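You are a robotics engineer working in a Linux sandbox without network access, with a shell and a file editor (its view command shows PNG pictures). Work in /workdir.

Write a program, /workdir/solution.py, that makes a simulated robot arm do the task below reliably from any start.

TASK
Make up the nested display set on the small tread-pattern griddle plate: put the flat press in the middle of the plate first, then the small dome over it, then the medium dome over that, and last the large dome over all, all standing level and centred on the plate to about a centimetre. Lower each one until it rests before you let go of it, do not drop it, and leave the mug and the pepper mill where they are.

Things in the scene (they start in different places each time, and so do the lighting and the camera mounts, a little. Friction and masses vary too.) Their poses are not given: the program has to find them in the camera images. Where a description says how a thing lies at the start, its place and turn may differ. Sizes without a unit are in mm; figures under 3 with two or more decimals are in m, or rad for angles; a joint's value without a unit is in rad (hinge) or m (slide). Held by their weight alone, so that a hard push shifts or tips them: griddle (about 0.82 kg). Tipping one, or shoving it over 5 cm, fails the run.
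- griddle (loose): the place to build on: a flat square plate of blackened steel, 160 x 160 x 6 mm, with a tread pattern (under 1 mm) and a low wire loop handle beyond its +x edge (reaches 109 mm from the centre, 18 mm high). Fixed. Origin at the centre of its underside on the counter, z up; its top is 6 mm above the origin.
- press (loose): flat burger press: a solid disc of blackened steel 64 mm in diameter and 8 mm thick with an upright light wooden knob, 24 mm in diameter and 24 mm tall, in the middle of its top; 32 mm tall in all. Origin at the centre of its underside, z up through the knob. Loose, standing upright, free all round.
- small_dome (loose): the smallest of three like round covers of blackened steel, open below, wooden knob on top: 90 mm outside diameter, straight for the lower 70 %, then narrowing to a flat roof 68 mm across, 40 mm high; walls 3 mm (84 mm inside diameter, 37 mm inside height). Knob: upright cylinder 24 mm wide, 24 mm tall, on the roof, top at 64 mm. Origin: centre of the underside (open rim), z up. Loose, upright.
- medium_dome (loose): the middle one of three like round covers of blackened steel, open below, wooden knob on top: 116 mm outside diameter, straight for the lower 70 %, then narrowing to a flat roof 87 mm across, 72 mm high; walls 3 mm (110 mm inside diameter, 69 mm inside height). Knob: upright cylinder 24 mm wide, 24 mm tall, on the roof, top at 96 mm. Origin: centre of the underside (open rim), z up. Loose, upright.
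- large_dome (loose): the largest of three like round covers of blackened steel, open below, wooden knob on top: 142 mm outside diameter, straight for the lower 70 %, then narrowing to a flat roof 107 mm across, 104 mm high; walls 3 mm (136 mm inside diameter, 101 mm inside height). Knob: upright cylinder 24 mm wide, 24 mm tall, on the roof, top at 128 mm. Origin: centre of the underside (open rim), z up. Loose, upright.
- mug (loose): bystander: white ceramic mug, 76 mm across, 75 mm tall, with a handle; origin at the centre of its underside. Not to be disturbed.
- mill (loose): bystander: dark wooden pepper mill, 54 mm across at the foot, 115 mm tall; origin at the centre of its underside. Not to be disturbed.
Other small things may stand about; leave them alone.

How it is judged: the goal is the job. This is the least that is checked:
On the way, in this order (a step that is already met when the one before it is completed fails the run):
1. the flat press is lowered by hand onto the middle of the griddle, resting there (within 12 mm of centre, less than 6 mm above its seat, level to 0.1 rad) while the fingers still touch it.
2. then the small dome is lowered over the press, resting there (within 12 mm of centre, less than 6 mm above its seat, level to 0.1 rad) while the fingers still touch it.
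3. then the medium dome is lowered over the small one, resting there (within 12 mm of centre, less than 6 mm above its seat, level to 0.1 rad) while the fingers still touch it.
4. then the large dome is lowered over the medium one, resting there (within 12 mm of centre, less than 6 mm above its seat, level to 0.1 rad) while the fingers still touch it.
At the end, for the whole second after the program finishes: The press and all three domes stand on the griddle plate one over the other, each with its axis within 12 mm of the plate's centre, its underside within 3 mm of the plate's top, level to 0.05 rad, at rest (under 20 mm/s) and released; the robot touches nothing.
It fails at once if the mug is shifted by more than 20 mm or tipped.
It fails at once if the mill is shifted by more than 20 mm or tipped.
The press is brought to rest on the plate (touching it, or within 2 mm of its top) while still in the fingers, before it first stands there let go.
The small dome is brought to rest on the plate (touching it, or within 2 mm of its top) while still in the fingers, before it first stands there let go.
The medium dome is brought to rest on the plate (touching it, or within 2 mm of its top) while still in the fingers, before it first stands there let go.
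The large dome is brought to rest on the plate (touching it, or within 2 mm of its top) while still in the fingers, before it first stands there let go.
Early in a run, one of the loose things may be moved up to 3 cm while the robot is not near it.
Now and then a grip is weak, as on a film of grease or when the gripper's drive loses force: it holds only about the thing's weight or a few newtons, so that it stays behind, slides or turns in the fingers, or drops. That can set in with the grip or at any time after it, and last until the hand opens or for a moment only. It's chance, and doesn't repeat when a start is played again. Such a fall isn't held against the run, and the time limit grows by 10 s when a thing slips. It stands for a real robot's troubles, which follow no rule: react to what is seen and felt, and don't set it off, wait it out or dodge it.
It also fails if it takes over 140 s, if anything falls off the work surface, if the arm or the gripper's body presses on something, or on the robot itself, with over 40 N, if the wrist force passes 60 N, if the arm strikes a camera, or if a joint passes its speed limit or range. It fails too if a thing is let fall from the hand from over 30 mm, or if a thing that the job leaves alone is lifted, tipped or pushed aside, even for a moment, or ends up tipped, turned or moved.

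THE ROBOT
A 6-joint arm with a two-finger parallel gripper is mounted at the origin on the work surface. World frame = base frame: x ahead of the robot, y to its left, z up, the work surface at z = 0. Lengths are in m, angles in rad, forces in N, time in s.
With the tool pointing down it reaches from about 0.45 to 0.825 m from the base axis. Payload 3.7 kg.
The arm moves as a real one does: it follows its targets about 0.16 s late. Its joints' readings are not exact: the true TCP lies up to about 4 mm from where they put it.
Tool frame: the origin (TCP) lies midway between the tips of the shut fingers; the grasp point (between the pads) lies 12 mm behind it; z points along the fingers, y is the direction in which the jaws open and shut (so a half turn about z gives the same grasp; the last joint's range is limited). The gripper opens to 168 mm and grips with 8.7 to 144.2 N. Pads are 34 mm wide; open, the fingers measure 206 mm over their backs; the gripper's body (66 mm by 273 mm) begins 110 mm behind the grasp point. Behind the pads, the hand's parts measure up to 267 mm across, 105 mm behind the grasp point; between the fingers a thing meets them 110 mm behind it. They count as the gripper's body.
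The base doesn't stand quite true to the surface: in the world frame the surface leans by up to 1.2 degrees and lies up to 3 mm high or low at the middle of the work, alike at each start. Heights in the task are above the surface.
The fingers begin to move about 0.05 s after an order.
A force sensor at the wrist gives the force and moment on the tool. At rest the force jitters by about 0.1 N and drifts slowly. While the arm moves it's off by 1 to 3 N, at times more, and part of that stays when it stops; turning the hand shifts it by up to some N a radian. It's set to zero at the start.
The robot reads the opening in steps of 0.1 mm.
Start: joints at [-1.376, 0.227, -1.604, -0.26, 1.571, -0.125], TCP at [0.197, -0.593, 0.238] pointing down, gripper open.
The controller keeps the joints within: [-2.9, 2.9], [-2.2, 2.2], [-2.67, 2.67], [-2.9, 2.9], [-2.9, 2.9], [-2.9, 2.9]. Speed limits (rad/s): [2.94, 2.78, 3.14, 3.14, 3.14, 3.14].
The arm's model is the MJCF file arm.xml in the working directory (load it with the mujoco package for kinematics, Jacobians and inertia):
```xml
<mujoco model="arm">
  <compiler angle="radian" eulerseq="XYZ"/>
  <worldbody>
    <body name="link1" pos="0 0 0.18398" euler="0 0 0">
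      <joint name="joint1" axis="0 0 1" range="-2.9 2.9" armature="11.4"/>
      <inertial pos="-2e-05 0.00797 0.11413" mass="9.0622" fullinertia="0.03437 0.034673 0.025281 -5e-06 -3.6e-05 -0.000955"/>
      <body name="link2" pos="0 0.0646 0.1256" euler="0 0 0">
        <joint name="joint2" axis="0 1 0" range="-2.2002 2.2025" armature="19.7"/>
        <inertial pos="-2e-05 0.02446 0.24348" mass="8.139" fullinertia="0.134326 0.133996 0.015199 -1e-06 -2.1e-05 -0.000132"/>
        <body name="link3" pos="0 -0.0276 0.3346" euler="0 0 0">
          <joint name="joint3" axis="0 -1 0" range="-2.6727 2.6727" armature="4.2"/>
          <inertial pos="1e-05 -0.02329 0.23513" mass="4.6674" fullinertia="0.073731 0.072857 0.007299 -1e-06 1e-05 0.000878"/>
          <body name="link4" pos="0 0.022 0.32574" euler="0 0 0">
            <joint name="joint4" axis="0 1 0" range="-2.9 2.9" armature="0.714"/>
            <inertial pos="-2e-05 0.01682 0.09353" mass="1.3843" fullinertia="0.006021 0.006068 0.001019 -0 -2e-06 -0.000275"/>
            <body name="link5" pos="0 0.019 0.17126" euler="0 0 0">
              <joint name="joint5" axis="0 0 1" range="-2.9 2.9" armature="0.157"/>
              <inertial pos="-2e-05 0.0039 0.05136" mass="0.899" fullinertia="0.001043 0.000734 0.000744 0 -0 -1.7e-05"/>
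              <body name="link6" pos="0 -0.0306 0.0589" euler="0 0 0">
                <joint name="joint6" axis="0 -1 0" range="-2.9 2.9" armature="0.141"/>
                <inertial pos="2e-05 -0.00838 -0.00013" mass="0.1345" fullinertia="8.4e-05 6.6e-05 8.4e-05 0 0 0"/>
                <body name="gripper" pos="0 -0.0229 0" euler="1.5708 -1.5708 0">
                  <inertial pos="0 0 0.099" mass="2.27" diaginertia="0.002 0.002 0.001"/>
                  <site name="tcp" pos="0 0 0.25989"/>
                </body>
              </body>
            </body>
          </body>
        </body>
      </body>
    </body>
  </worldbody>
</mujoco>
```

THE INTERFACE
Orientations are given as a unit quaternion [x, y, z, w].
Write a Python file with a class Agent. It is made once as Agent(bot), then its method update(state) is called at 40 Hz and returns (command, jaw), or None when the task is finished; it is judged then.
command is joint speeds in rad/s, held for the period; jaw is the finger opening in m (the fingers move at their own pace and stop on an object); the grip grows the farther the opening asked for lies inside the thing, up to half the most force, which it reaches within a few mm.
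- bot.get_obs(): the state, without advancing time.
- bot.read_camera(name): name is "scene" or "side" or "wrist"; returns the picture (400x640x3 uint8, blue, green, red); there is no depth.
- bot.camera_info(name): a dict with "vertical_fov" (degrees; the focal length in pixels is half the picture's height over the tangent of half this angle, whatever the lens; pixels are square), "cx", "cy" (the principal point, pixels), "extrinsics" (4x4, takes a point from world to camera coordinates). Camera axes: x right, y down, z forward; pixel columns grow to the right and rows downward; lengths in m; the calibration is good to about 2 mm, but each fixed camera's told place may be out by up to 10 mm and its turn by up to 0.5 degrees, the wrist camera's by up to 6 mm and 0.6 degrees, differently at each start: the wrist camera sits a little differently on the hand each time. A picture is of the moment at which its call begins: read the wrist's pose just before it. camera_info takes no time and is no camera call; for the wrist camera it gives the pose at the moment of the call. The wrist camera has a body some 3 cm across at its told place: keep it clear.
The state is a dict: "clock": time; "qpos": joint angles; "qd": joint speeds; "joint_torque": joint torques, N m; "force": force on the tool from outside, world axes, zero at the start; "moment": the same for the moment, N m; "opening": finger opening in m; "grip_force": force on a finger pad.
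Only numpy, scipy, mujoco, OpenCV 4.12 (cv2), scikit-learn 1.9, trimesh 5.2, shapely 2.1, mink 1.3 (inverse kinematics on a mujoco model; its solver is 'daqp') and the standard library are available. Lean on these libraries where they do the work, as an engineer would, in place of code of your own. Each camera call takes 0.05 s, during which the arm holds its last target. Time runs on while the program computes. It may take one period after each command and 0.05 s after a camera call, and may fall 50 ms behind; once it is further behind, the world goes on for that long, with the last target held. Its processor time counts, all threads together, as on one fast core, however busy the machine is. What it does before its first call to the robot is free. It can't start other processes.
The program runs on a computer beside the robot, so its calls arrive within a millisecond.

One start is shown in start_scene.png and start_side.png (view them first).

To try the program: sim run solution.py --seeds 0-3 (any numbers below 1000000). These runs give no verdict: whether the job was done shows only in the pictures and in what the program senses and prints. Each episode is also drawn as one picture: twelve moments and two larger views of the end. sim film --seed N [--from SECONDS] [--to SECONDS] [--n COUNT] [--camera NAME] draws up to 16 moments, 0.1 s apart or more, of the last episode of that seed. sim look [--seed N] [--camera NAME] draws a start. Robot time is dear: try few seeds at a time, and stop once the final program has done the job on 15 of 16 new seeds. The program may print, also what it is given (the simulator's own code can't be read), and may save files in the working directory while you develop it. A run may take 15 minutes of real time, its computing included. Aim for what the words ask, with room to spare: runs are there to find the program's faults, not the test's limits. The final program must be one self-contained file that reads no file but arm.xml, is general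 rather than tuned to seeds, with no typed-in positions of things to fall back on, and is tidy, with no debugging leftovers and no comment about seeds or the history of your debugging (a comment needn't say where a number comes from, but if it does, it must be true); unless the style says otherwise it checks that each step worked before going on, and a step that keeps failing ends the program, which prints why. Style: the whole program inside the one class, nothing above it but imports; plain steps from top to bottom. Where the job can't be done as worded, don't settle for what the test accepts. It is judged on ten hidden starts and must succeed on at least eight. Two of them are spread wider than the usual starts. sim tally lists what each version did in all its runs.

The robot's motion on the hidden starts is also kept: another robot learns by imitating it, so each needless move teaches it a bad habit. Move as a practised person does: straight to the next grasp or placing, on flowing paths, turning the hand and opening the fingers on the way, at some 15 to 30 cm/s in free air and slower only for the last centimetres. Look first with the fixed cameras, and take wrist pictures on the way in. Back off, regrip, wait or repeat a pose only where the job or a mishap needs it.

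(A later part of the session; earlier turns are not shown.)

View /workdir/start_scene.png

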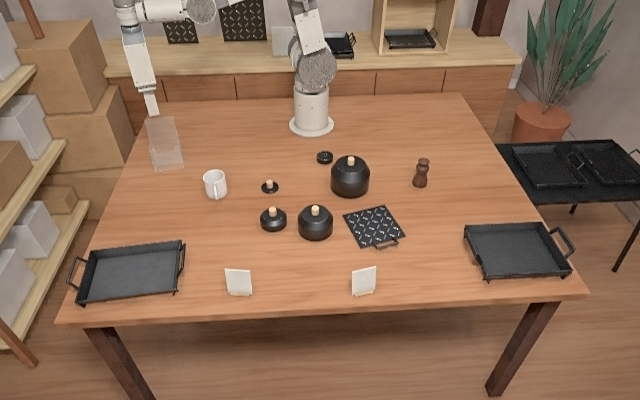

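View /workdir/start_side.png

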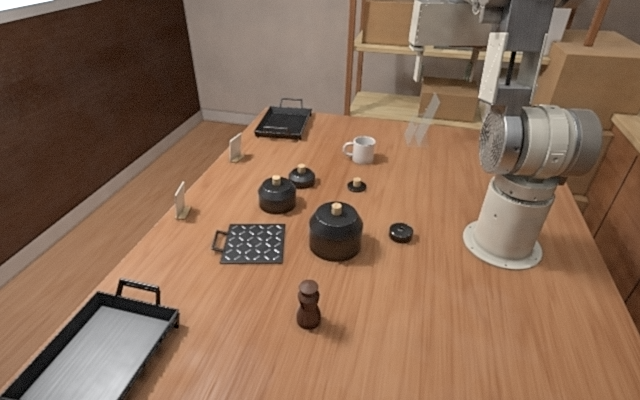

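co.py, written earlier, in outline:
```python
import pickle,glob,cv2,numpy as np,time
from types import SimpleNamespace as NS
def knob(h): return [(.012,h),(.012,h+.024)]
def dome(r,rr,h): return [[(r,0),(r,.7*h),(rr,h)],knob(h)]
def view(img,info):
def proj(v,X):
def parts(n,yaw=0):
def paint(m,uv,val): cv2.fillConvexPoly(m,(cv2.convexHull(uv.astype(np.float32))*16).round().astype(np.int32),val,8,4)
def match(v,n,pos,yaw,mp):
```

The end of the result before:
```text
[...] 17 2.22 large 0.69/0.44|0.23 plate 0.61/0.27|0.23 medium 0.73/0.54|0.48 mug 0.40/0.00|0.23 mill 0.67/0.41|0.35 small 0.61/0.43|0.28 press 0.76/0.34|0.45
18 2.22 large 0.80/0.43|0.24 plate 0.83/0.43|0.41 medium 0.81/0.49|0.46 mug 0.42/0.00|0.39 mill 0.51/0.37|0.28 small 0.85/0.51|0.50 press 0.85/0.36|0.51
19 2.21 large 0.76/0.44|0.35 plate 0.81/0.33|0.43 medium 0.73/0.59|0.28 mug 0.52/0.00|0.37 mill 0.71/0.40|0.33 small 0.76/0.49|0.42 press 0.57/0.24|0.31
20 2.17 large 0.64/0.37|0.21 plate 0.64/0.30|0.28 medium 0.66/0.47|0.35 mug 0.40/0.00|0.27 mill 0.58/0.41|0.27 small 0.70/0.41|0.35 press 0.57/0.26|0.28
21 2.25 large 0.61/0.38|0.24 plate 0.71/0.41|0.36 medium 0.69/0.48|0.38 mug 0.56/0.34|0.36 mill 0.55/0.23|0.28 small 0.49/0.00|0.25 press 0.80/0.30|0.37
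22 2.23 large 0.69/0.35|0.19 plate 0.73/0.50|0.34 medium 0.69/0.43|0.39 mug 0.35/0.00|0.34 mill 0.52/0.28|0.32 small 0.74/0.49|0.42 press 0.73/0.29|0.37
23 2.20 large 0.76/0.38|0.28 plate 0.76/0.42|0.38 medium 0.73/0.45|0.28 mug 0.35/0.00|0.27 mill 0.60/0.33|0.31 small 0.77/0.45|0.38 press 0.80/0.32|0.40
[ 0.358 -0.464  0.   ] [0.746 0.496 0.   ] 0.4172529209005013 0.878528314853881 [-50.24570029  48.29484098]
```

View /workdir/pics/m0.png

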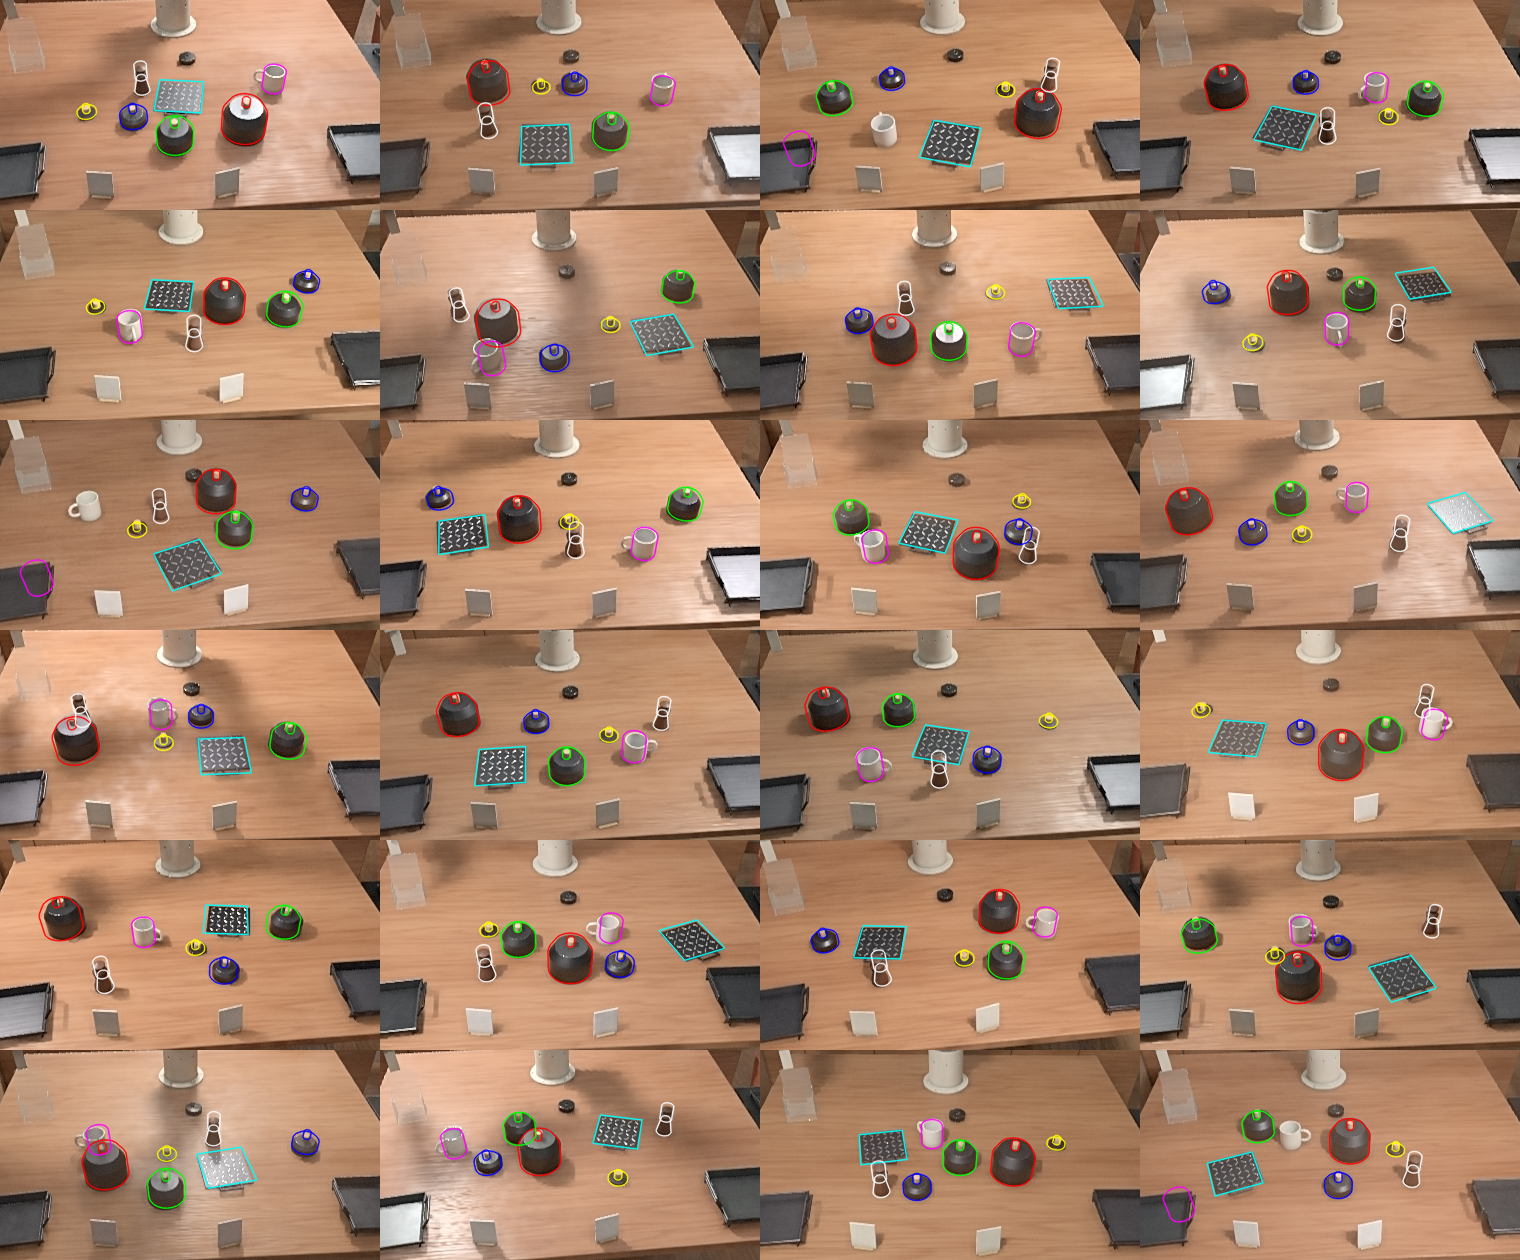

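```bash
cd /workdir; cat > fin.py <<'E'
from co import *
import mujoco
from scipy.optimize import least_squares
from scipy.spatial.transform import Rotation as Rot
np.set_printoptions(precision=4,suppress=True,linewidth=200)
D=[pickle.load(open(f,'rb')) for f in sorted(glob.glob('data/p0_*'))]
m=mujoco.MjModel.from_xml_path('arm.xml');dd=mujoco.MjData(m)
dd.qpos[:]=D[0]['st']['qpos'];mujoco.mj_kinematics(m,dd)
T=np.eye(4);T[:3,:3]=dd.site_xmat[0].reshape(3,3);T[:3,3]=dd.site_xpos[0]
i=D[0]['wrist_i'];f=200/np.tan(np.radians(i['vertical_fov'])/2);Km=np.array([[f,0,i['cx']],[0,f,i['cy']],[0,0,1]])
E=i['extrinsics']@T; v=NS(P=Km@E[:3])
# align all pictures to the first by an affine map on the fingers, then average
F=[cv2.GaussianBlur(d['wrist'][...,2]-.6*d['wrist'][...,0].astype(np.float32),(0,0),1) for d in D]
F=[np.clip((x-30)/50,0,1).astype(np.float32) for x in F]
sh=[]
for x in F:
    r=[]
    for x0,x1 in((165,228),(408,470)):
        c=cv2.matchTemplate(cv2.resize(x[197:305,x0-15:x1+15],None,fx=4,fy=4),cv2.resize(F[0][212:290,x0:x1],None,fx=4,fy=4),cv2.TM_CCOEFF_NORMED)
        r.append(np.array(cv2.minMaxLoc(c)[3])/4-15)
    sh.append(r)
sh=np.array(sh);print(sh.mean(0),sh.std(0));sh-=sh.mean(0)
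out=[]
for k,(x0,x1) in enumerate(((150,240),(400,490))):
    a=np.mean([cv2.warpAffine(d['wrist'],np.float32([[1,0,-s[k,0]],[0,1,-s[k,1]]]),(640,400)) for d,s in zip(D,sh)],0).astype(np.uint8)
    a=cv2.resize(a[210:300,x0:x1],None,fx=10,fy=10,interpolation=cv2.INTER_CUBIC)
    s=(-1,1)[k]
    P=np.array([[.017,.103,-.05],[.017,.103,0],[.017,.084,0],[0,.091,0],[-.017,.084,0],[-.017,.084,-.04]])*[1,s,1]
    cv2.polylines(a,[((proj(v,P)-[x0,210]+.5)*10).astype(np.int32)],False,(0,255,0),1)
    out.append(a)
cv2.imwrite('pics/a.png',np.hstack(out))
def ray(info,uv):
    f=200/np.tan(np.radians(info['vertical_fov'])/2);C=np.linalg.inv(info['extrinsics']);return C[:3,3],C[:3,:3]@[(uv[0]-info['cx'])/f,(uv[1]-info['cy'])/f,1]
for uv in((143,173),(175,170),(137,120),(165,118)):
    o,d=ray(D[0]['scene_i'],uv);print(o-d*o[2]/d[2],o-d*(o[2]-.12)/d[2])
E
python fin.py
```

View /workdir/pics/a.png

```text
[[ 6.75   -1.9688]
 [ 4.5833 -2.6771]] [[4.035  4.3285]
 [3.1147 3.5579]]
[ 0.3044 -0.6227  0.    ] [ 0.4632 -0.5556  0.12  ]
[ 0.2954 -0.505   0.    ] [ 0.4553 -0.452   0.12  ]
[-0.088  -0.7358  0.    ] [ 0.118  -0.6551  0.12  ]
[-0.0952 -0.6144 -0.    ] [ 0.1117 -0.5483  0.12  ]
```

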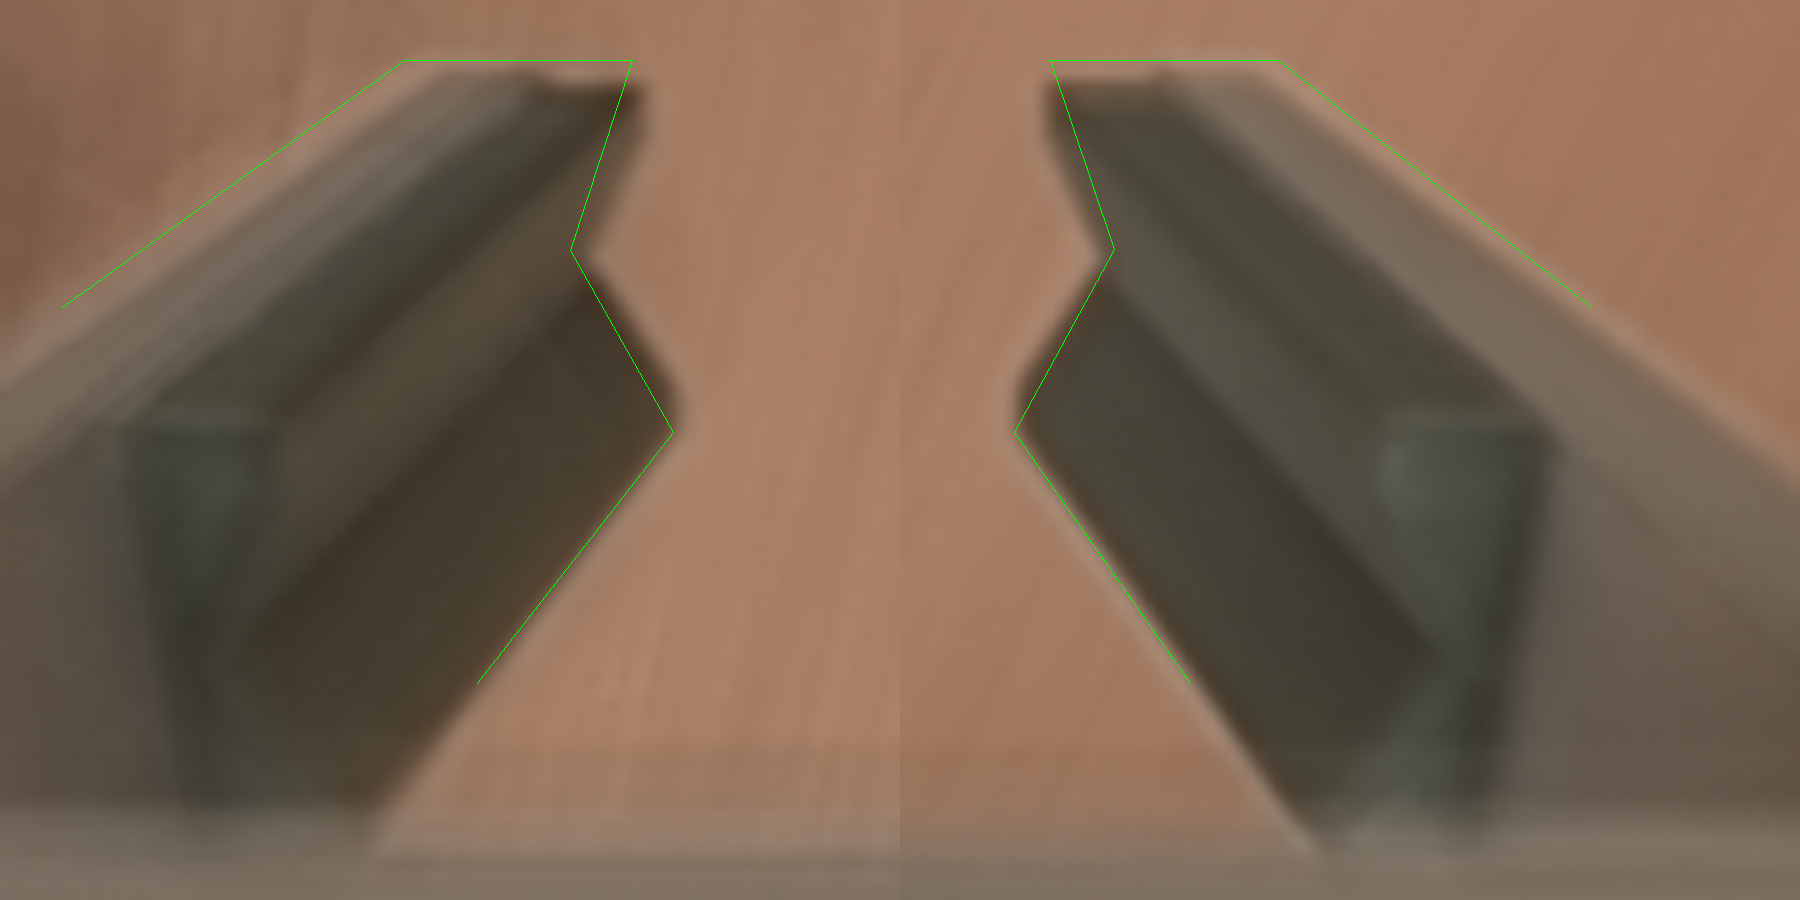

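```bash
cd /workdir; cat > solution.py <<'E'
from collections import deque
from types import SimpleNamespace

import cv2
import mink
import mujoco
import numpy as np
from scipy.ndimage import gaussian_filter1d
from scipy.optimize import least_squares
from scipy.spatial import ConvexHull
from scipy.spatial.transform import Rotation


class Agent:
    """Nests the press and the three domes on the griddle plate.

    The fixed cameras find every thing by its outline. The wrist camera, calibrated on the
    fingertips, refines each goal on the way in. Each piece is held by its knob, which the
    grooved pads centre, and is lowered until the force sensor feels the plate.
    """

    DT = 0.025
    UP = np.array([0.0, 0.0, 1.0])
    ORDER = ("press", "small dome", "medium dome", "large dome")
    # Convex parts of each thing as (radius, height) rings; a piece's second part is its knob.
    SHAPES = {
        "press": [[(0.032, 0), (0.032, 0.008)], [(0.012, 0.008), (0.012, 0.032)]],
        "small dome": [[(0.045, 0), (0.045, 0.028), (0.034, 0.040)], [(0.012, 0.040), (0.012, 0.064)]],
        "medium dome": [[(0.058, 0), (0.058, 0.0504), (0.0435, 0.072)], [(0.012, 0.072), (0.012, 0.096)]],
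        "large dome": [[(0.071, 0), (0.071, 0.0728), (0.0535, 0.104)], [(0.012, 0.104), (0.012, 0.128)]],
        "griddle": [[(0.1131, 0), (0.1131, 0.006)]],
        "mug": [[(0.038, 0), (0.038, 0.075)]],
        "mill": [[(0.027, 0), (0.019, 0.115)]],
    }
    HANDLES = {"griddle": (0.115, 0.018), "mug": (0.068, 0.075)}  # radius and height with the handle
    # A finger's outline as the wrist camera sees it: tool frame, y counted from the pad's lips.
    FINGER = np.array([[0.016, 0.018, -0.045], [0.016, 0.018, 0], [0.015, 0, 0],
                       [0, 0.0057, 0], [-0.0155, 0, 0], [-0.0155, 0, -0.035]])
    PLATE_TOP = 0.006
    GRIP_DEPTH = 0.019  # fingertips below the top of the knob
    OPEN = 0.056
    SPEED, ACCEL, CREEP = 0.28, 0.7, 0.012
    TRIES = 5

    def __init__(self, bot):
        cv2.setNumThreads(1)
        self.bot = bot
        model = mujoco.MjModel.from_xml_path("arm.xml")
        self.sensed_arm = mink.Configuration(model)
        self.ordered_arm = mink.Configuration(model)
        self.reach = mink.FrameTask("tcp", "site", position_cost=1.0, orientation_cost=0.3)
        self.limits = [mink.ConfigurationLimit(model, min_distance_from_limits=0.03),
                       mink.VelocityLimit(model, {f"joint{i}": 2.4 for i in range(1, 7)})]
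        self.things = {name: self.new_thing(name) for name in self.SHAPES}
        self.plate = self.things["griddle"]
        self.stack = []
        self.held = None
        self.hang = 0.0  # the held piece's underside below the fingertips
        self.normal = self.UP
        self.forces = deque(maxlen=14)
        self.chores = deque()  # picture work, done one item per period
        self.speeds = np.zeros(6)
        self.steps = self.job()

    def update(self, state):
        self.state = state
        self.forces.append(state["force"])
        self.speeds = next(self.steps, None)
        return None if self.speeds is None else (self.speeds, self.jaw)

    # ---------------------------------------------------------------- the job

    def job(self):
        self.jaw = self.state["opening"]
        self.ordered_arm.update(self.state["qpos"])
        missing = self.survey() or self.calibrate_wrist()
        if missing:
            print(f"Stopped: cannot find the {missing} in the pictures.")
            return
        for name in self.ORDER:
            piece = self.things[name]
            for _ in range(self.TRIES):
                trouble = (yield from self.pick(piece)) or (yield from self.place(piece))
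                if not trouble:
                    break
                print(f"{name}: {trouble}")
                yield from self.recover(piece)
            else:
                print(f"Stopped: the {name} could not be placed in {self.TRIES} tries.")
                return
            self.stack.append(piece)
        yield from self.withdraw(0.07)
        print("Done: the press and the three domes are nested on the plate.")

    def pick(self, piece):
        """Takes the piece by its knob. Returns None, or what went wrong."""
        self.jaw = self.OPEN
        hang = piece.height - self.GRIP_DEPTH

        def grasp():
            return piece.pos + hang * piece.axis

        outcome = yield from self.travel(grasp, piece, lead=self.GRIP_DEPTH + 0.03)
        if outcome != "arrived":
            return f"{outcome} on the way to the knob"
        self.jaw = 0.0
        yield np.zeros(6)
        self.recheck_table(piece)
        for _ in range(40):
            if self.state["grip_force"] > 25 or self.state["opening"] < 0.004:
                break
            yield np.zeros(6)
        if not 0.006 < self.state["opening"] < 0.028:
            return "the fingers missed the knob"
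        self.held, self.hang = piece, hang
        return None

    def place(self, piece):
        """Carries the held piece to the plate, rests it there and lets go. Returns None, or what went wrong."""
        def seat():
            return self.plate.pos + (self.PLATE_TOP + self.hang) * self.normal

        inner_height = self.stack[-1].height if self.stack else 0.015
        outcome = yield from self.travel(seat, self.plate, lead=inner_height + 0.03)
        if outcome != "touched":
            return f"{outcome} on the way to the plate"
        gap = (self.tool_pose()[0] - seat()) @ self.normal
        if gap > 0.006:
            return f"came to rest {gap * 1000:.0f} mm above the plate"
        yield from self.wait(0.15)
        yield from self.release()
        return None

    def release(self):
        self.jaw = self.OPEN
        self.carry_along()
        self.held = None
        for _ in range(40):
            if self.state["opening"] > 0.022:
                break
            yield np.zeros(6)

    def recover(self, piece):
        yield from self.release()
        yield from self.withdraw(0.04)
        self.measure(self.wrist_view(), piece, 0.09)

    # ---------------------------------------------------------------- motion

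    def tool_pose(self, arm=None):
        """Position and rotation matrix of the fingertips: as sensed, or of the given arm state."""
        if arm is None:
            arm = self.sensed_arm
            arm.update(self.state["qpos"])
        pose = arm.get_transform_frame_to_world("tcp", "site").as_matrix()
        return pose[:3, 3], pose[:3, :3]

    def steer(self, pos, rot):
        """Joint speeds that bring the arm's target to this pose in one period."""
        self.reach.set_target(mink.SE3.from_rotation_and_translation(mink.SO3.from_matrix(rot), pos))
        speeds = mink.solve_ik(self.ordered_arm, [self.reach], self.DT, "daqp", damping=1e-4, limits=self.limits)
        self.ordered_arm.integrate_inplace(speeds, self.DT)
        return speeds

    def wait(self, seconds):
        for _ in range(round(seconds / self.DT)):
            yield np.zeros(6)

    def brake(self):
        speeds = self.speeds
        for share in (0.75, 0.5, 0.25, 0.0):
            self.ordered_arm.integrate_inplace(share * speeds, self.DT)
            yield share * speeds

    def withdraw(self, distance):
        pos, rot = self.tool_pose(self.ordered_arm)
        for u in np.linspace(0, 1, 24)[1:]:
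            yield self.steer(pos - rot[:, 2] * distance * u * u * (3 - 2 * u), rot)
        yield from self.wait(0.2)

    def travel(self, aim, target, lead):
        """One flowing move to aim(), ending with a straight descent of about `lead`.

        Wrist pictures of the target correct the aim on the way. With a piece in hand the move
        ends in a creep that goes on until the piece touches down.
        """
        start, start_rot = self.tool_pose(self.ordered_arm)
        goal = aim()
        turn = Rotation.from_matrix(self.choose_rotation(goal, target) @ start_rot.T).as_rotvec()
        path = self.plan_path(start, -start_rot[:, 2], goal, target, lead)
        times = self.time_path(path, goal, np.linalg.norm(turn))
        heights = (path - goal) @ target.axis
        turned_at = times[np.flatnonzero(heights > min(0.6 * lead, heights.max() - 1e-4))[-1]]
        began = last_shot = self.state["clock"]
        shift, shift_speed = np.zeros(3), np.zeros(3)
        t, pace, shot = 0.0, 1.0, False
        while t < times[-1]:
            pos = self.tool_pose()[0]
            height = (pos - aim()) @ target.axis
            aside = np.linalg.norm(pos - aim() - height * target.axis)
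            landing = t > turned_at
            push = self.forces[-1] - np.median(list(self.forces)[:-3] or self.forces, axis=0)
            if self.held and self.state["opening"] < 0.005:
                yield from self.brake()
                return "slipped"
            if push[2] > (4.5 if self.held and landing and height < 0.008 else 12) or np.hypot(*push[:2]) > 18:
                yield self.steer(pos, self.tool_pose(self.ordered_arm)[1])
                return "touched"
            if landing and not self.held and target.seen < began:
                yield from self.brake()
                return "lost sight of it"

            # A picture halts the target for two periods; the periods around it make up for that.
            shoot = aside < 0.22 and height > 0.55 * lead and self.state["clock"] > last_shot + 0.3
            step = self.DT * (1 + shoot + shot)
            error = aim() - goal - shift
            shift_speed += self.DT * (80 * error - 18 * shift_speed)
            shift += step * shift_speed
            astray = aside < 0.06 and height < lead + 0.03 and np.linalg.norm(error) > 0.006
            pace += 0.25 * ((0.2 if astray else 1.0) - pace)
            t += step * pace
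            u = min(t / max(turned_at, 0.2), 1.0)
            point = np.array([np.interp(t, times, axis) for axis in path.T])
            yield self.steer(point + shift, Rotation.from_rotvec(turn * u * u * (3 - 2 * u)).as_matrix() @ start_rot)
            shot = shoot
            if shoot:
                last_shot = self.state["clock"]
                self.look_on_the_way(target)
            elif self.chores:
                self.measure(*self.chores.popleft())
        return "felt no plate" if self.held else "arrived"

    def obstacles(self, target):
        """(thing, radius, top) of every upright cylinder that the hand or its load must clear."""
        for thing in self.things.values():
            if thing is not self.held and thing is not target:
                for radius, top in thing.bounds:
                    yield thing, radius, thing.pos[2] + top

    def choose_rotation(self, goal, target):
        """The hand's rotation at the goal: along the target's axis, turned little, clear of the neighbours."""
        start, rot = self.tool_pose(self.ordered_arm)
        twists = np.radians(np.arange(-90, 91, 5))
        twist_now = np.arctan2(rot[1, 0], rot[0, 0]) - np.arctan2(start[1], start[0])
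        yaws = np.arctan2(goal[1], goal[0]) + twists
        cost = np.abs(twists - twist_now) + 0.3 * np.abs(twists)
        hand = ((0.017, self.OPEN / 2 + 0.02, 0.0), (0.035, 0.137, 0.117))  # half sizes, height above the tips
        for thing, radius, top in self.obstacles(target):
            dx, dy = (thing.pos - goal)[:2]
            along, across = dx * np.cos(yaws) + dy * np.sin(yaws), dy * np.cos(yaws) - dx * np.sin(yaws)
            for half_x, half_y, above in hand:
                if top > goal[2] + above - 0.02 and thing is not self.plate and thing not in self.stack:
                    gap = np.hypot(np.maximum(np.abs(along) - half_x, 0), np.maximum(np.abs(across) - half_y, 0))
                    cost += 80 * np.maximum(radius + 0.035 - gap, 0)
        yaw = yaws[cost.argmin()]
        side = np.cross(-target.axis, [np.cos(yaw), np.sin(yaw), 0])
        side /= np.linalg.norm(side)
        return np.column_stack([np.cross(side, -target.axis), side, -target.axis])

    def plan_path(self, start, start_axis, goal, target, lead):
        """Points 2 mm apart: up, round or over whatever is in the way, and down onto the goal."""
        hang = self.hang if self.held else 0.0
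        width = self.held.radius if self.held else self.OPEN / 2 + 0.02
        first = start + start_axis * (0.04 if start[2] < 0.2 else 0.0)
        last = goal + target.axis * lead
        span = np.linalg.norm((last - first)[:2])
        if span < 0.012:
            corners = [start, goal + target.axis * max((start - goal) @ target.axis - 0.005, 0.012), goal]
        else:
            u = np.linspace(0, 1, 60)
            line = first + np.outer(u, last - first)
            sideways = np.cross(self.UP, last - first) / span
            routes = []
            for bow in np.linspace(-0.4, 0.4, 17) * span:
                route = line + np.outer(4 * u * (1 - u) * bow, sideways)
                floor, cost = route[:, 2].copy(), 0.0
                for thing, radius, top in self.obstacles(target if self.held else None):
                    near = np.linalg.norm((route - thing.pos)[:, :2], axis=1) < radius + width + 0.025
                    floor[near] = np.maximum(floor[near], top + hang + 0.03)
                    if self.held and thing is not self.plate and thing not in self.stack:
                        cost += near.mean() * span * (0.4 if thing.name in self.ORDER else 1.0)
                unsurveyed = ~self.in_work_area(route, margin=-0.04)
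                floor[unsurveyed] = np.maximum(floor[unsurveyed], start[2])
                hull = ConvexHull(np.vstack([np.column_stack([u, floor]), [[0, -1], [1, -1]]])).vertices
                hull = np.sort(hull[hull < len(u)])
                route[:, 2] = np.interp(u, u[hull], floor[hull])
                reach = np.linalg.norm(route[:, :2], axis=1)
                cost += 10 * max(min(0.45, reach[0], reach[-1]) - reach.min(), reach.max() - max(0.79, reach[0], reach[-1]))
                corners = np.vstack([start, route, goal])
                routes.append((cost + np.linalg.norm(np.diff(corners, axis=0), axis=1).sum(), corners))
            corners = min(routes, key=lambda entry: entry[0])[1]
        corners = np.vstack([corners, goal - target.axis * 0.008]) if self.held else np.array(corners)
        along = np.r_[0, np.cumsum(np.linalg.norm(np.diff(corners, axis=0), axis=1))]
        even = np.linspace(0, along[-1], int(along[-1] / 0.002) + 2)
        path = np.column_stack([np.interp(even, along, axis) for axis in corners.T])
        blur = 9 if span >= 0.012 else 1
        padded = np.pad(path, ((40, 40), (0, 0)), mode="reflect", reflect_type="odd")
        return gaussian_filter1d(padded, blur, axis=0)[40:-40]

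    def time_path(self, path, goal, turn):
        """The time at each path point, within the limits on speed and acceleration."""
        steps = np.maximum(np.linalg.norm(np.diff(path, axis=0), axis=1), 1e-6)
        along = np.r_[0, np.cumsum(steps)]
        bend = np.linalg.norm(np.gradient(np.gradient(path, along, axis=0), along, axis=0), axis=1)
        speed = np.minimum(min(self.SPEED, 0.7 * along[-1] / max(turn, 0.01)), np.sqrt(1.0 / (bend + 1e-6)))
        to_go = along[-1] - along
        if self.held:
            speed = np.minimum(speed, self.CREEP + 4.0 * np.maximum(to_go - 0.012, 0))
        else:
            speed = np.minimum(speed, 0.03 + 4.0 * to_go)
        speed[[0, -1]] = 0.0
        reachable = speed ** 2 + 2 * self.ACCEL * np.abs(along[:, None] - along)
        speed = np.sqrt(reachable.min(axis=1))
        return np.r_[0, np.cumsum(2 * steps / (speed[1:] + speed[:-1]))]

    # ---------------------------------------------------------------- the things

    def new_thing(self, name):
        parts = self.SHAPES[name]
        angles = np.pi / 4 + np.linspace(0, 2, 4 if name == "griddle" else 48, endpoint=False) * np.pi
        circle = np.column_stack([np.cos(angles), np.sin(angles), 0 * angles])
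        return SimpleNamespace(
            name=name, radius=parts[0][0][0], height=parts[-1][-1][1],
            parts=[np.vstack([radius * circle + z * self.UP for radius, z in part]) for part in parts],
            bounds=[self.HANDLES[name]] if name in self.HANDLES else [(part[0][0], part[-1][1]) for part in parts],
            pos=None, axis=self.UP, yaw=0.0, seen=-1.0, spread=np.full(3, 0.015))

    def body_points(self, thing, axis, yaw):
        """The thing's parts, turned to this axis and yaw, about its origin."""
        lean = np.cross(self.UP, axis)
        rot = Rotation.from_rotvec(lean / np.sinc(np.arccos(min(axis[2], 1.0)) / np.pi)) * Rotation.from_rotvec(yaw * self.UP)
        return [rot.apply(part) for part in thing.parts]

    def carry_along(self):
        """Puts the held piece where the hand has it."""
        if self.held:
            pos, rot = self.tool_pose()
            self.held.pos, self.held.axis = pos + self.hang * rot[:, 2], -rot[:, 2]

    def in_work_area(self, points, margin=0.0):
        x, y = points[..., 0], points[..., 1]
        return (np.abs(np.hypot(x, y) - 0.64) < 0.25 + margin) & (np.abs(np.arctan2(y, x)) < 1.1 + 4 * margin)

    def fit_surface(self):
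        """Takes the surface's lean from the heights at which the wrist camera found the things."""
        seen = [thing for thing in self.things.values() if thing.seen > 0 and thing.name in self.ORDER + ("griddle",)]
        rows = [np.r_[thing.ground[:2] - [0.6, 0], 1, thing.ground[2]] / thing.ground_spread for thing in seen]
        rows = np.vstack(rows + [np.eye(3, 4) / [[0.012], [0.012], [0.004]]])
        self.surface = np.linalg.lstsq(rows[:, :3], rows[:, 3], rcond=None)[0]
        normal = np.r_[-self.surface[:2], 1]
        self.normal = normal / np.linalg.norm(normal)

    # ---------------------------------------------------------------- pictures

    def make_view(self, name, extrinsics, blue=0.6):
        """A picture as its projection matrix and the gradient of how wood-coloured it is."""
        info = self.bot.camera_info(name)
        image = self.bot.read_camera(name)
        focal = image.shape[0] / 2 / np.tan(np.radians(info["vertical_fov"]) / 2)
        lens = np.array([[focal, 0, info["cx"]], [0, focal, info["cy"]], [0, 0, 1]])
        view = SimpleNamespace(matrix=lens @ extrinsics[:3], image=image, eye=np.linalg.inv(extrinsics)[:3, 3],
                               clear=np.ones(image.shape[:2], np.uint8), time=self.state["clock"], fields={})
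        return view

    def edges(self, view, blue):
        """Gradient of red minus `blue` times blue, raw and with its strength levelled off."""
        if blue not in view.fields:
            wood = cv2.GaussianBlur(cv2.transform(view.image.astype(np.float32), np.array([[-blue, 0, 1.0]])), (0, 0), 1.0)
            gx, gy = (cv2.Sobel(wood, -1, dx, 1 - dx, ksize=1, scale=0.5) * view.clear for dx in (1, 0))
            strength = cv2.sqrt(gx * gx + gy * gy + 64)
            view.fields[blue] = cv2.merge([gx, gy]), cv2.merge([gx / strength, gy / strength])
        return view.fields[blue]

    def fixed_views(self):
        return [self.make_view(name, self.bot.camera_info(name)["extrinsics"]) for name in ("scene", "side")]

    def wrist_view(self):
        """A wrist picture with the hand itself masked out."""
        self.state = self.bot.get_obs()
        pos, rot = self.tool_pose()
        tool = np.vstack([np.column_stack([rot, pos]), [0, 0, 0, 1]])
        view = self.make_view("wrist", self.mount @ np.linalg.inv(tool))
        gap = self.state["opening"] / 2
        boxes = [((-0.036, 0.036), (-0.16, 0.16), (-0.13, -0.112))]
        for side in (-1, 1):
            boxes.append(((-0.019, 0.019), (side * (gap - 0.003), side * (gap + 0.022)), (-0.115, 0.002)))
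            boxes.append(((-0.03, 0.03), (side * (gap + 0.01), side * (gap + 0.06)), (-0.13, -0.1)))
        for box in boxes:
            self.mask(view, np.array(np.meshgrid(*box)).reshape(3, -1).T @ rot.T + pos)
        self.carry_along()
        return view

    def mask(self, view, points):
        cv2.fillConvexPoly(view.clear, cv2.convexHull(self.project(view, points).round().astype(np.int32)), 0)

    def project(self, view, points):
        rays = points @ view.matrix[:, :3].T + view.matrix[:, 3]
        return rays[..., :2] / np.maximum(rays[..., 2:], 0.02)

    def sample(self, field, pixels):
        return cv2.remap(field, pixels.astype(np.float32), None, cv2.INTER_LINEAR)

    def trace(self, view, line, sign):
        """Evenly spaced points along a polyline, and their normals in the picture."""
        pixels = self.project(view, line)
        sides = np.diff(pixels, axis=0)
        lengths = np.linalg.norm(sides, axis=1) + 1e-9
        along = np.r_[0, np.cumsum(lengths)]
        count = int(np.clip(along[-1] / 3, 10, 72))
        at = (np.arange(count) + 0.5) / count * along[-1]
        normals = (sides[:, ::-1] * [sign, -sign] / lengths[:, None])[np.searchsorted(along, at) - 1]
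        return np.column_stack([np.interp(at, along, axis) for axis in line.T]), normals

    def outline(self, view, parts, pos):
        """Outline points about pos, with normals that point from the steel to the wood."""
        traces = []
        for part, sign in zip(parts, (1, -1)):
            hull = cv2.convexHull(self.project(view, part + pos).astype(np.float32), returnPoints=False).ravel()
            traces.append(self.trace(view, part[np.r_[hull, hull[0]]] + pos, sign))
        points, normals = (np.vstack(rows) for rows in zip(*traces))
        return points - pos, normals

    def match(self, view, points, normals, places, blue=0.6):
        """For each place, how much of the outline the picture shows there (0 to 1)."""
        rays = (places @ view.matrix[:, :3].T + view.matrix[:, 3]).astype(np.float32)
        offsets = (points @ view.matrix[:, :3].T).astype(np.float32)
        x, y, depth = (rays[:, None, i] + offsets[:, i] for i in range(3))
        found = cv2.remap(self.edges(view, blue)[1], x / depth, y / depth, cv2.INTER_LINEAR)
        return found.reshape(len(places), -1) @ normals.ravel().astype(np.float32) / len(points)

    def fit(self, view, outline_at, pos, spread, guess, blue=0.6):
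        """Fits a rigid outline to the nearest edges.

        The unknowns are a shift from pos and a small turn about it, with the given prior spread.
        Returns them, their remaining spread and the share of the outline that lies on edges.
        """
        change = np.array(guess, float)
        for reach in (5.0, 2.5):
            points, normals = outline_at(change)
            pixels = self.project(view, pos + change[:3] + points)
            offsets = np.arange(-reach, reach + 0.1, 0.5)
            slopes = np.einsum("ijk,ik->ij", self.sample(self.edges(view, blue)[0], pixels[:, None] + offsets[:, None] * normals[:, None]), normals)
            peak = np.clip(slopes.argmax(axis=1), 1, len(offsets) - 2)
            before, top, after = (slopes[np.arange(len(peak)), peak + k] for k in (-1, 0, 1))
            good = (top > 4) & (top >= before) & (top >= after)
            good &= self.sample(cv2.erode(view.clear, np.ones((5, 5))), pixels[:, None]).ravel() > 0
            if good.sum() < 10:
                return change, spread, 0.0
            distance = offsets[peak] + 0.25 * (after - before) / np.maximum(2 * top - before - after, 1e-3)
            marks = (pixels + distance[:, None] * normals)[good]

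            def misfit(scaled, points=points[good], normals=normals[good], marks=marks, turn=change[3:]):
                moved = pos + scaled[:3] * spread[:3] + points + np.cross(scaled[3:] * spread[3:] - turn, points)
                return np.r_[((self.project(view, moved) - marks) * normals).sum(axis=1) / 0.7, scaled]

            result = least_squares(misfit, change / spread, loss="cauchy", max_nfev=8, ftol=1e-3)
            change = result.x * spread
        left = spread * np.sqrt(np.diag(np.linalg.inv(result.jac.T @ result.jac + 1e-3 * np.eye(6))))
        return change, left, (np.abs(result.fun[:-6]) < 1.5).sum() / len(points)

    def calibrate_wrist(self):
        """Finds the wrist camera's true mount from where it sees the open fingers."""
        pos, rot = self.tool_pose()
        self.mount = self.bot.camera_info("wrist")["extrinsics"] @ np.vstack([np.column_stack([rot, pos]), [0, 0, 0, 1]])
        view = self.make_view("wrist", self.mount)
        finger = self.FINGER + [0, self.state["opening"] / 2, 0]
        traces = [self.trace(view, finger * [1, side, 1], -side) for side in (1, -1)]
        points, normals = (np.vstack(rows) for rows in zip(*traces))
        shifts = np.mgrid[-12:13, -12:13, -6:7:2].reshape(3, -1).T * 0.001
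        shift = shifts[self.match(view, points, normals, shifts).argmax()]
        points = points - view.eye
        change, _, support = self.fit(view, lambda change: (points + np.cross(change[3:], points), normals), view.eye,
                                      np.repeat([0.004, 0.006], 3), np.r_[shift, 0, 0, 0])
        turn = Rotation.from_rotvec(change[3:]).as_matrix()
        self.mount = self.mount @ np.vstack([np.column_stack([turn, view.eye + change[:3] - turn @ view.eye]), [0, 0, 0, 1]])
        return "fingers" if support < 0.3 else None

    def score_places(self, views, thing, grid, yaw=0.0):
        """How well the fixed cameras agree that the thing stands at each place of a 5 mm grid."""
        places = grid.reshape(-1, 3)
        inside = np.flatnonzero(self.in_work_area(places))
        tiles = (places[inside, :2] - places[0, :2]) // 0.25 @ [100, 1]
        parts = self.body_points(thing, self.UP, yaw)
        total = 0.0
        for view in views:
            score = np.zeros(len(places), np.float32)
            for tile in np.unique(tiles):
                these = inside[tiles == tile]
                points, normals = self.outline(view, parts, places[these].mean(axis=0))
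                score[these] = self.match(view, points, normals, places[these], 1.6 if thing.name == "mug" else 0.6)
            # Each camera's told pose is a little out, so their peaks may lie some way apart.
            total += cv2.GaussianBlur(cv2.dilate(score.reshape(grid.shape[:2]), np.ones((5, 5))), (0, 0), 1.0)
        return total.ravel() / len(views)

    def survey(self):
        """Finds every thing with the fixed cameras, the clearest first. Returns the name of one not found."""
        views = self.fixed_views()
        grid = np.moveaxis(np.mgrid[0.15:0.9:0.005, -0.8:0.8:0.005, 0:1][..., 0], 0, -1)
        places = grid.reshape(-1, 3)
        yaws = np.arange(7) * np.pi / 14
        plate_scores = np.array([self.score_places(views, self.plate, grid, yaw) for yaw in yaws])
        scores = {name: plate_scores.max(axis=0) if thing is self.plate else self.score_places(views, thing, grid)
                  for name, thing in self.things.items()}
        while scores:
            thing = self.things[max(scores, key=lambda name: scores[name].max())]
            score = scores.pop(thing.name)
            best = score.argmax()
            if score[best] < 0.25:
                return thing.name
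            thing.pos = places[best].copy()
            if thing is self.plate:
                thing.yaw = yaws[plate_scores[:, best].argmax()]
            for name in scores:
                room = min(thing.radius, 0.08) + min(self.things[name].radius, 0.08)
                scores[name][np.linalg.norm(places - thing.pos, axis=1) < room] = 0
        return None

    def recheck_table(self, piece):
        """Looks with the fixed cameras whether anything still to be carried past has been moved."""
        views = self.fixed_views()
        square = np.moveaxis(np.mgrid[-10:11, -10:11, 0:1][..., 0], 0, -1) * 0.005
        for thing in self.things.values():
            if thing is not piece and thing not in self.stack:
                score = self.score_places(views, thing, square + thing.pos, thing.yaw)
                if score.max() > max(0.4, score[len(score) // 2] + 0.2):
                    thing.pos = thing.pos + square.reshape(-1, 3)[score.argmax()]
                    thing.spread = np.full(3, 0.015)

    def look_on_the_way(self, target):
        """Takes a wrist picture, measures the target now and leaves the other things for the next periods."""
        view = self.wrist_view()
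        if self.held:
            self.mask(view, 1.05 * self.body_points(self.held, self.held.axis, 0)[0] + self.held.pos)
        self.measure(view, target)
        self.chores = deque((view, thing) for thing in self.things.values()
                            if thing is not target and thing is not self.held and thing not in self.stack
                            and thing.name not in ("mug", "mill"))

    def measure(self, view, thing, radius=0.048):
        """Updates a thing's pose from a wrist picture, if that shows it well."""
        pixel = self.project(view, thing.pos)
        if not (40 < pixel[0] < 600 and 20 < pixel[1] < 290):
            return
        steps = np.arange(-radius, radius + 1e-6, 0.003)
        places = thing.pos + np.array(np.meshgrid(steps, steps, 0)).reshape(3, -1).T
        yaws = thing.yaw + (np.array([0, -0.1, 0.1]) if thing is self.plate else np.zeros(1))
        scores = np.array([self.match(view, *self.outline(view, self.body_points(thing, thing.axis, yaw), thing.pos), places) for yaw in yaws])
        which, best = np.unravel_index(scores.argmax(), scores.shape)
        pos, yaw, spread = thing.pos, yaws[which], thing.spread + 0.001
        if np.linalg.norm(places[best] - pos) > 0.007:
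            pos, spread = places[best], np.array([0.015, 0.015, spread[2]])
        parts = self.body_points(thing, self.normal, yaw)

        def outline_at(change):
            return self.outline(view, [part + np.cross(change[3:], part) for part in parts], pos + change[:3])

        prior = np.r_[spread, 0.004, 0.004, 0.05 if thing is self.plate else 1e-4]
        change, left, support = self.fit(view, outline_at, pos, prior, np.r_[places[best] - pos, 0, 0, 0])
        if support < 0.45:
            return
        thing.pos, thing.yaw, thing.spread, thing.seen = pos + change[:3], yaw + change[5], left[:3], view.time
        thing.ground, thing.ground_spread = thing.pos, left[2] + 0.001
        self.fit_surface()
        thing.axis = self.normal
E
cat > dev_tail.py <<'E'

import pickle,time as _t
_A=Agent
class Agent(_A):
    def __init__(s,bot):
        super().__init__(bot); s.L=[]; s.V=[]; s.F=[]; s.cur=None
    def make_view(s,name,*a,**k):
        v=super().make_view(name,*a,**k); v.id=len(s.V); v.name=name; s.V.append(v); return v
    def fit(s,view,outline_at,pos,*a,**k):
        r=super().fit(view,outline_at,pos,*a,**k)
        s.F.append((view.id,s.cur,pos+r[0][:3],r,s.project(view,pos+r[0][:3]+outline_at(r[0])[0]))); return r
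    def measure(s,view,thing,*a,**k):
        s.cur=thing.name; return super().measure(view,thing,*a,**k)
    def travel(s,aim,target,*a,**k):
        t=s.state['clock']; r=yield from super().travel(aim,target,*a,**k)
        print('%.2f-%.2f'%(t,s.state['clock']),target.name,r,'err',((s.tool_pose()[0]-aim())*1000).round(1),'aim',aim().round(4),'n',s.normal[:2].round(4)); return r
    def update(s,st):
        t=_t.process_time()
        try: r=super().update(st)
        except Exception:
            import traceback; print(traceback.format_exc()); r=None
        s.L.append(dict(st,tcp=s.tool_pose()[0],cmd=s.tool_pose(s.ordered_arm)[0],jaw=s.jaw,cpu=_t.process_time()-t))
        if r is None or st['clock']>135:
            for v in s.V: v.fields={}
            n='data/r_%d.pkl'%(_t.time_ns()//1000%10**10); print(n)
            pickle.dump((s.L,s.V,s.F),open(n,'wb')); return None
        return r
E
cat > r.sh <<'E'
cat solution.py dev_tail.py $2 > dev.py; sim run dev.py --seeds $1
E
cat > off.py <<'E'
import pickle,glob,numpy as np,time,cv2
from solution import Agent
np.set_printoptions(precision=2,suppress=True,linewidth=200)
class B:
    def __init__(s,d): s.d=d
    def camera_info(s,n): return s.d[n+'_i']
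    def read_camera(s,n): return s.d[n]
C=[];ims=[]
for i,f in enumerate(sorted(glob.glob('data/p0_*'))):
    d=pickle.load(open(f,'rb'));a=Agent(B(d));a.state=d['st']
    t=time.time();r=a.survey();t=time.time()-t
    o=a.fit
    def fit(*x):
        r=o(*x);p=x[1](r[0])[0];m=r[0][:3]+np.cross(r[0][3:],-x[2]);C.append(np.r_[m,r[0][3:]]*1000);print(i,'%.2f'%t,C[-1],r[1]*1000,'%.2f'%r[2]);return r
    a.fit=fit;a.calibrate_wrist()
    v=a.fixed_views()[0];im=v.image.copy()
    for th,col in zip(a.things.values(),[(0,255,255),(255,0,0),(0,255,0),(0,0,255),(255,255,0),(255,0,255),(255,255,255)]):
        for p in a.project(v,a.outline(v,a.body_points(th,a.UP,th.yaw),th.pos)[0]+th.pos): cv2.circle(im,tuple(p.round().astype(int)),1,col,-1)
    ims.append(im[100:310,130:510])
print(np.mean(C,0),np.std(C,0))
cv2.imwrite('pics/m0.png',np.vstack([np.hstack(ims[i:i+4]) for i in range(0,24,4)]))
E
python off.py
```

View /workdir/pics/m0.png

```text
0 0.47 [ -2.25  -4.07   0.78   3.46 -23.42  -3.05] [1.86 2.03 1.17 7.11 9.31 3.23] 1.00
1 0.51 [ -3.15   1.4    0.38   1.97 -29.99  -6.2 ] [1.86 1.69 1.21 5.82 9.45 2.96] 0.95
2 0.49 [ -3.89   1.68   2.46   0.63 -19.09   5.94] [1.59 1.45 1.   5.   8.02 2.64] 0.99
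3 0.45 [ 4.78  1.85  4.55 -0.18 -3.87  3.74] [ 2.12  1.59  1.15  5.55 10.12  2.55] 0.95
4 0.44 [  0.72   0.44  -1.15   4.41 -19.44  -0.98] [1.74 1.88 1.04 6.66 8.69 3.01] 0.97
5 0.45 [ 1.6   0.05  6.22 -1.49 -6.65 -6.38] [ 2.45  1.57  1.36  5.49 12.    2.69] 0.97
6 0.46 [ -0.02   1.65  -2.71   0.53 -19.98  -4.19] [1.83 1.48 1.1  5.13 9.13 2.56] 1.00
7 0.46 [ -5.33   2.25   9.1    2.89 -19.95  -5.11] [ 1.96  1.91  1.35  6.53 10.11  3.55] 0.66
8 0.47 [ -0.28  -0.71   0.35   3.42 -25.67  -4.35] [ 2.04  1.83  1.25  6.4  10.19  2.96] 0.96
9 0.45 [  0.56   1.62  -2.66   0.64  -5.27 -16.37] [ 2.08  1.66  1.94  5.3  10.33  5.7 ] 0.63
10 0.44 [ 1.48 -0.8  -1.78  3.23  0.2   6.29] [1.13 1.94 0.74 6.53 5.47 4.12] 0.63
11 0.49 [ -2.97  -4.04   4.2    5.86 -16.19  -2.81] [1.7  2.45 1.09 8.63 8.56 3.93] 0.99
12 0.49 [ -4.47   2.71   4.17  -9.63 -23.71  -0.08] [1.72 2.08 1.14 7.41 8.73 3.34] 1.00
13 0.50 [ 0.83  4.08 -0.9   2.22 -1.89  1.34] [1.19 1.61 0.78 5.59 5.85 3.18] 0.73
14 0.49 [  0.1    4.27   9.4   -3.23 -33.09   5.27] [ 2.33  2.24  1.77  7.77 12.18  3.92] 0.57
15 0.51 [-2.42  1.27  1.39  1.4   0.08  0.01] [1.16 1.47 0.84 5.17 5.6  3.23] 0.53
16 0.49 [ -6.58  -1.24  -2.2   -0.51  -0.45 -38.52] [1.05 1.72 1.29 5.55 5.34 4.35] 0.57
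17 0.44 [ 0.   -5.64 -1.53  4.24 -2.4   1.85] [1.34 2.1  0.81 7.38 6.43 3.56] 0.67
18 0.44 [  2.52   1.27   0.39   1.99 -10.79   0.37] [1.78 1.45 1.07 5.13 8.89 2.49] 0.97
19 0.48 [-1.3  -3.03  2.72  0.97  0.42  5.97] [1.1  1.62 0.73 5.42 5.4  3.64] 0.71
20 0.50 [ -3.04   0.96  -2.11  -0.89 -20.32   4.45] [1.65 1.5  1.04 5.15 8.3  2.66] 1.00
21 0.46 [  0.13   0.06  -0.79   1.94 -24.32  -3.16] [1.82 1.58 1.11 5.5  9.11 2.6 ] 0.99
22 0.48 [-1.64  0.9  -2.89 -3.42 -3.34  3.57] [1.58 1.88 0.96 6.45 7.71 3.73] 0.67
23 0.49 [ -1.32   1.54   3.73   3.07 -16.04  -3.55] [1.73 1.69 1.08 5.95 8.69 2.9 ] 0.99
[ -1.08   0.35   1.3    0.98 -13.55  -2.33] [ 2.58  2.43  3.51  3.16 10.5   9.12]
```

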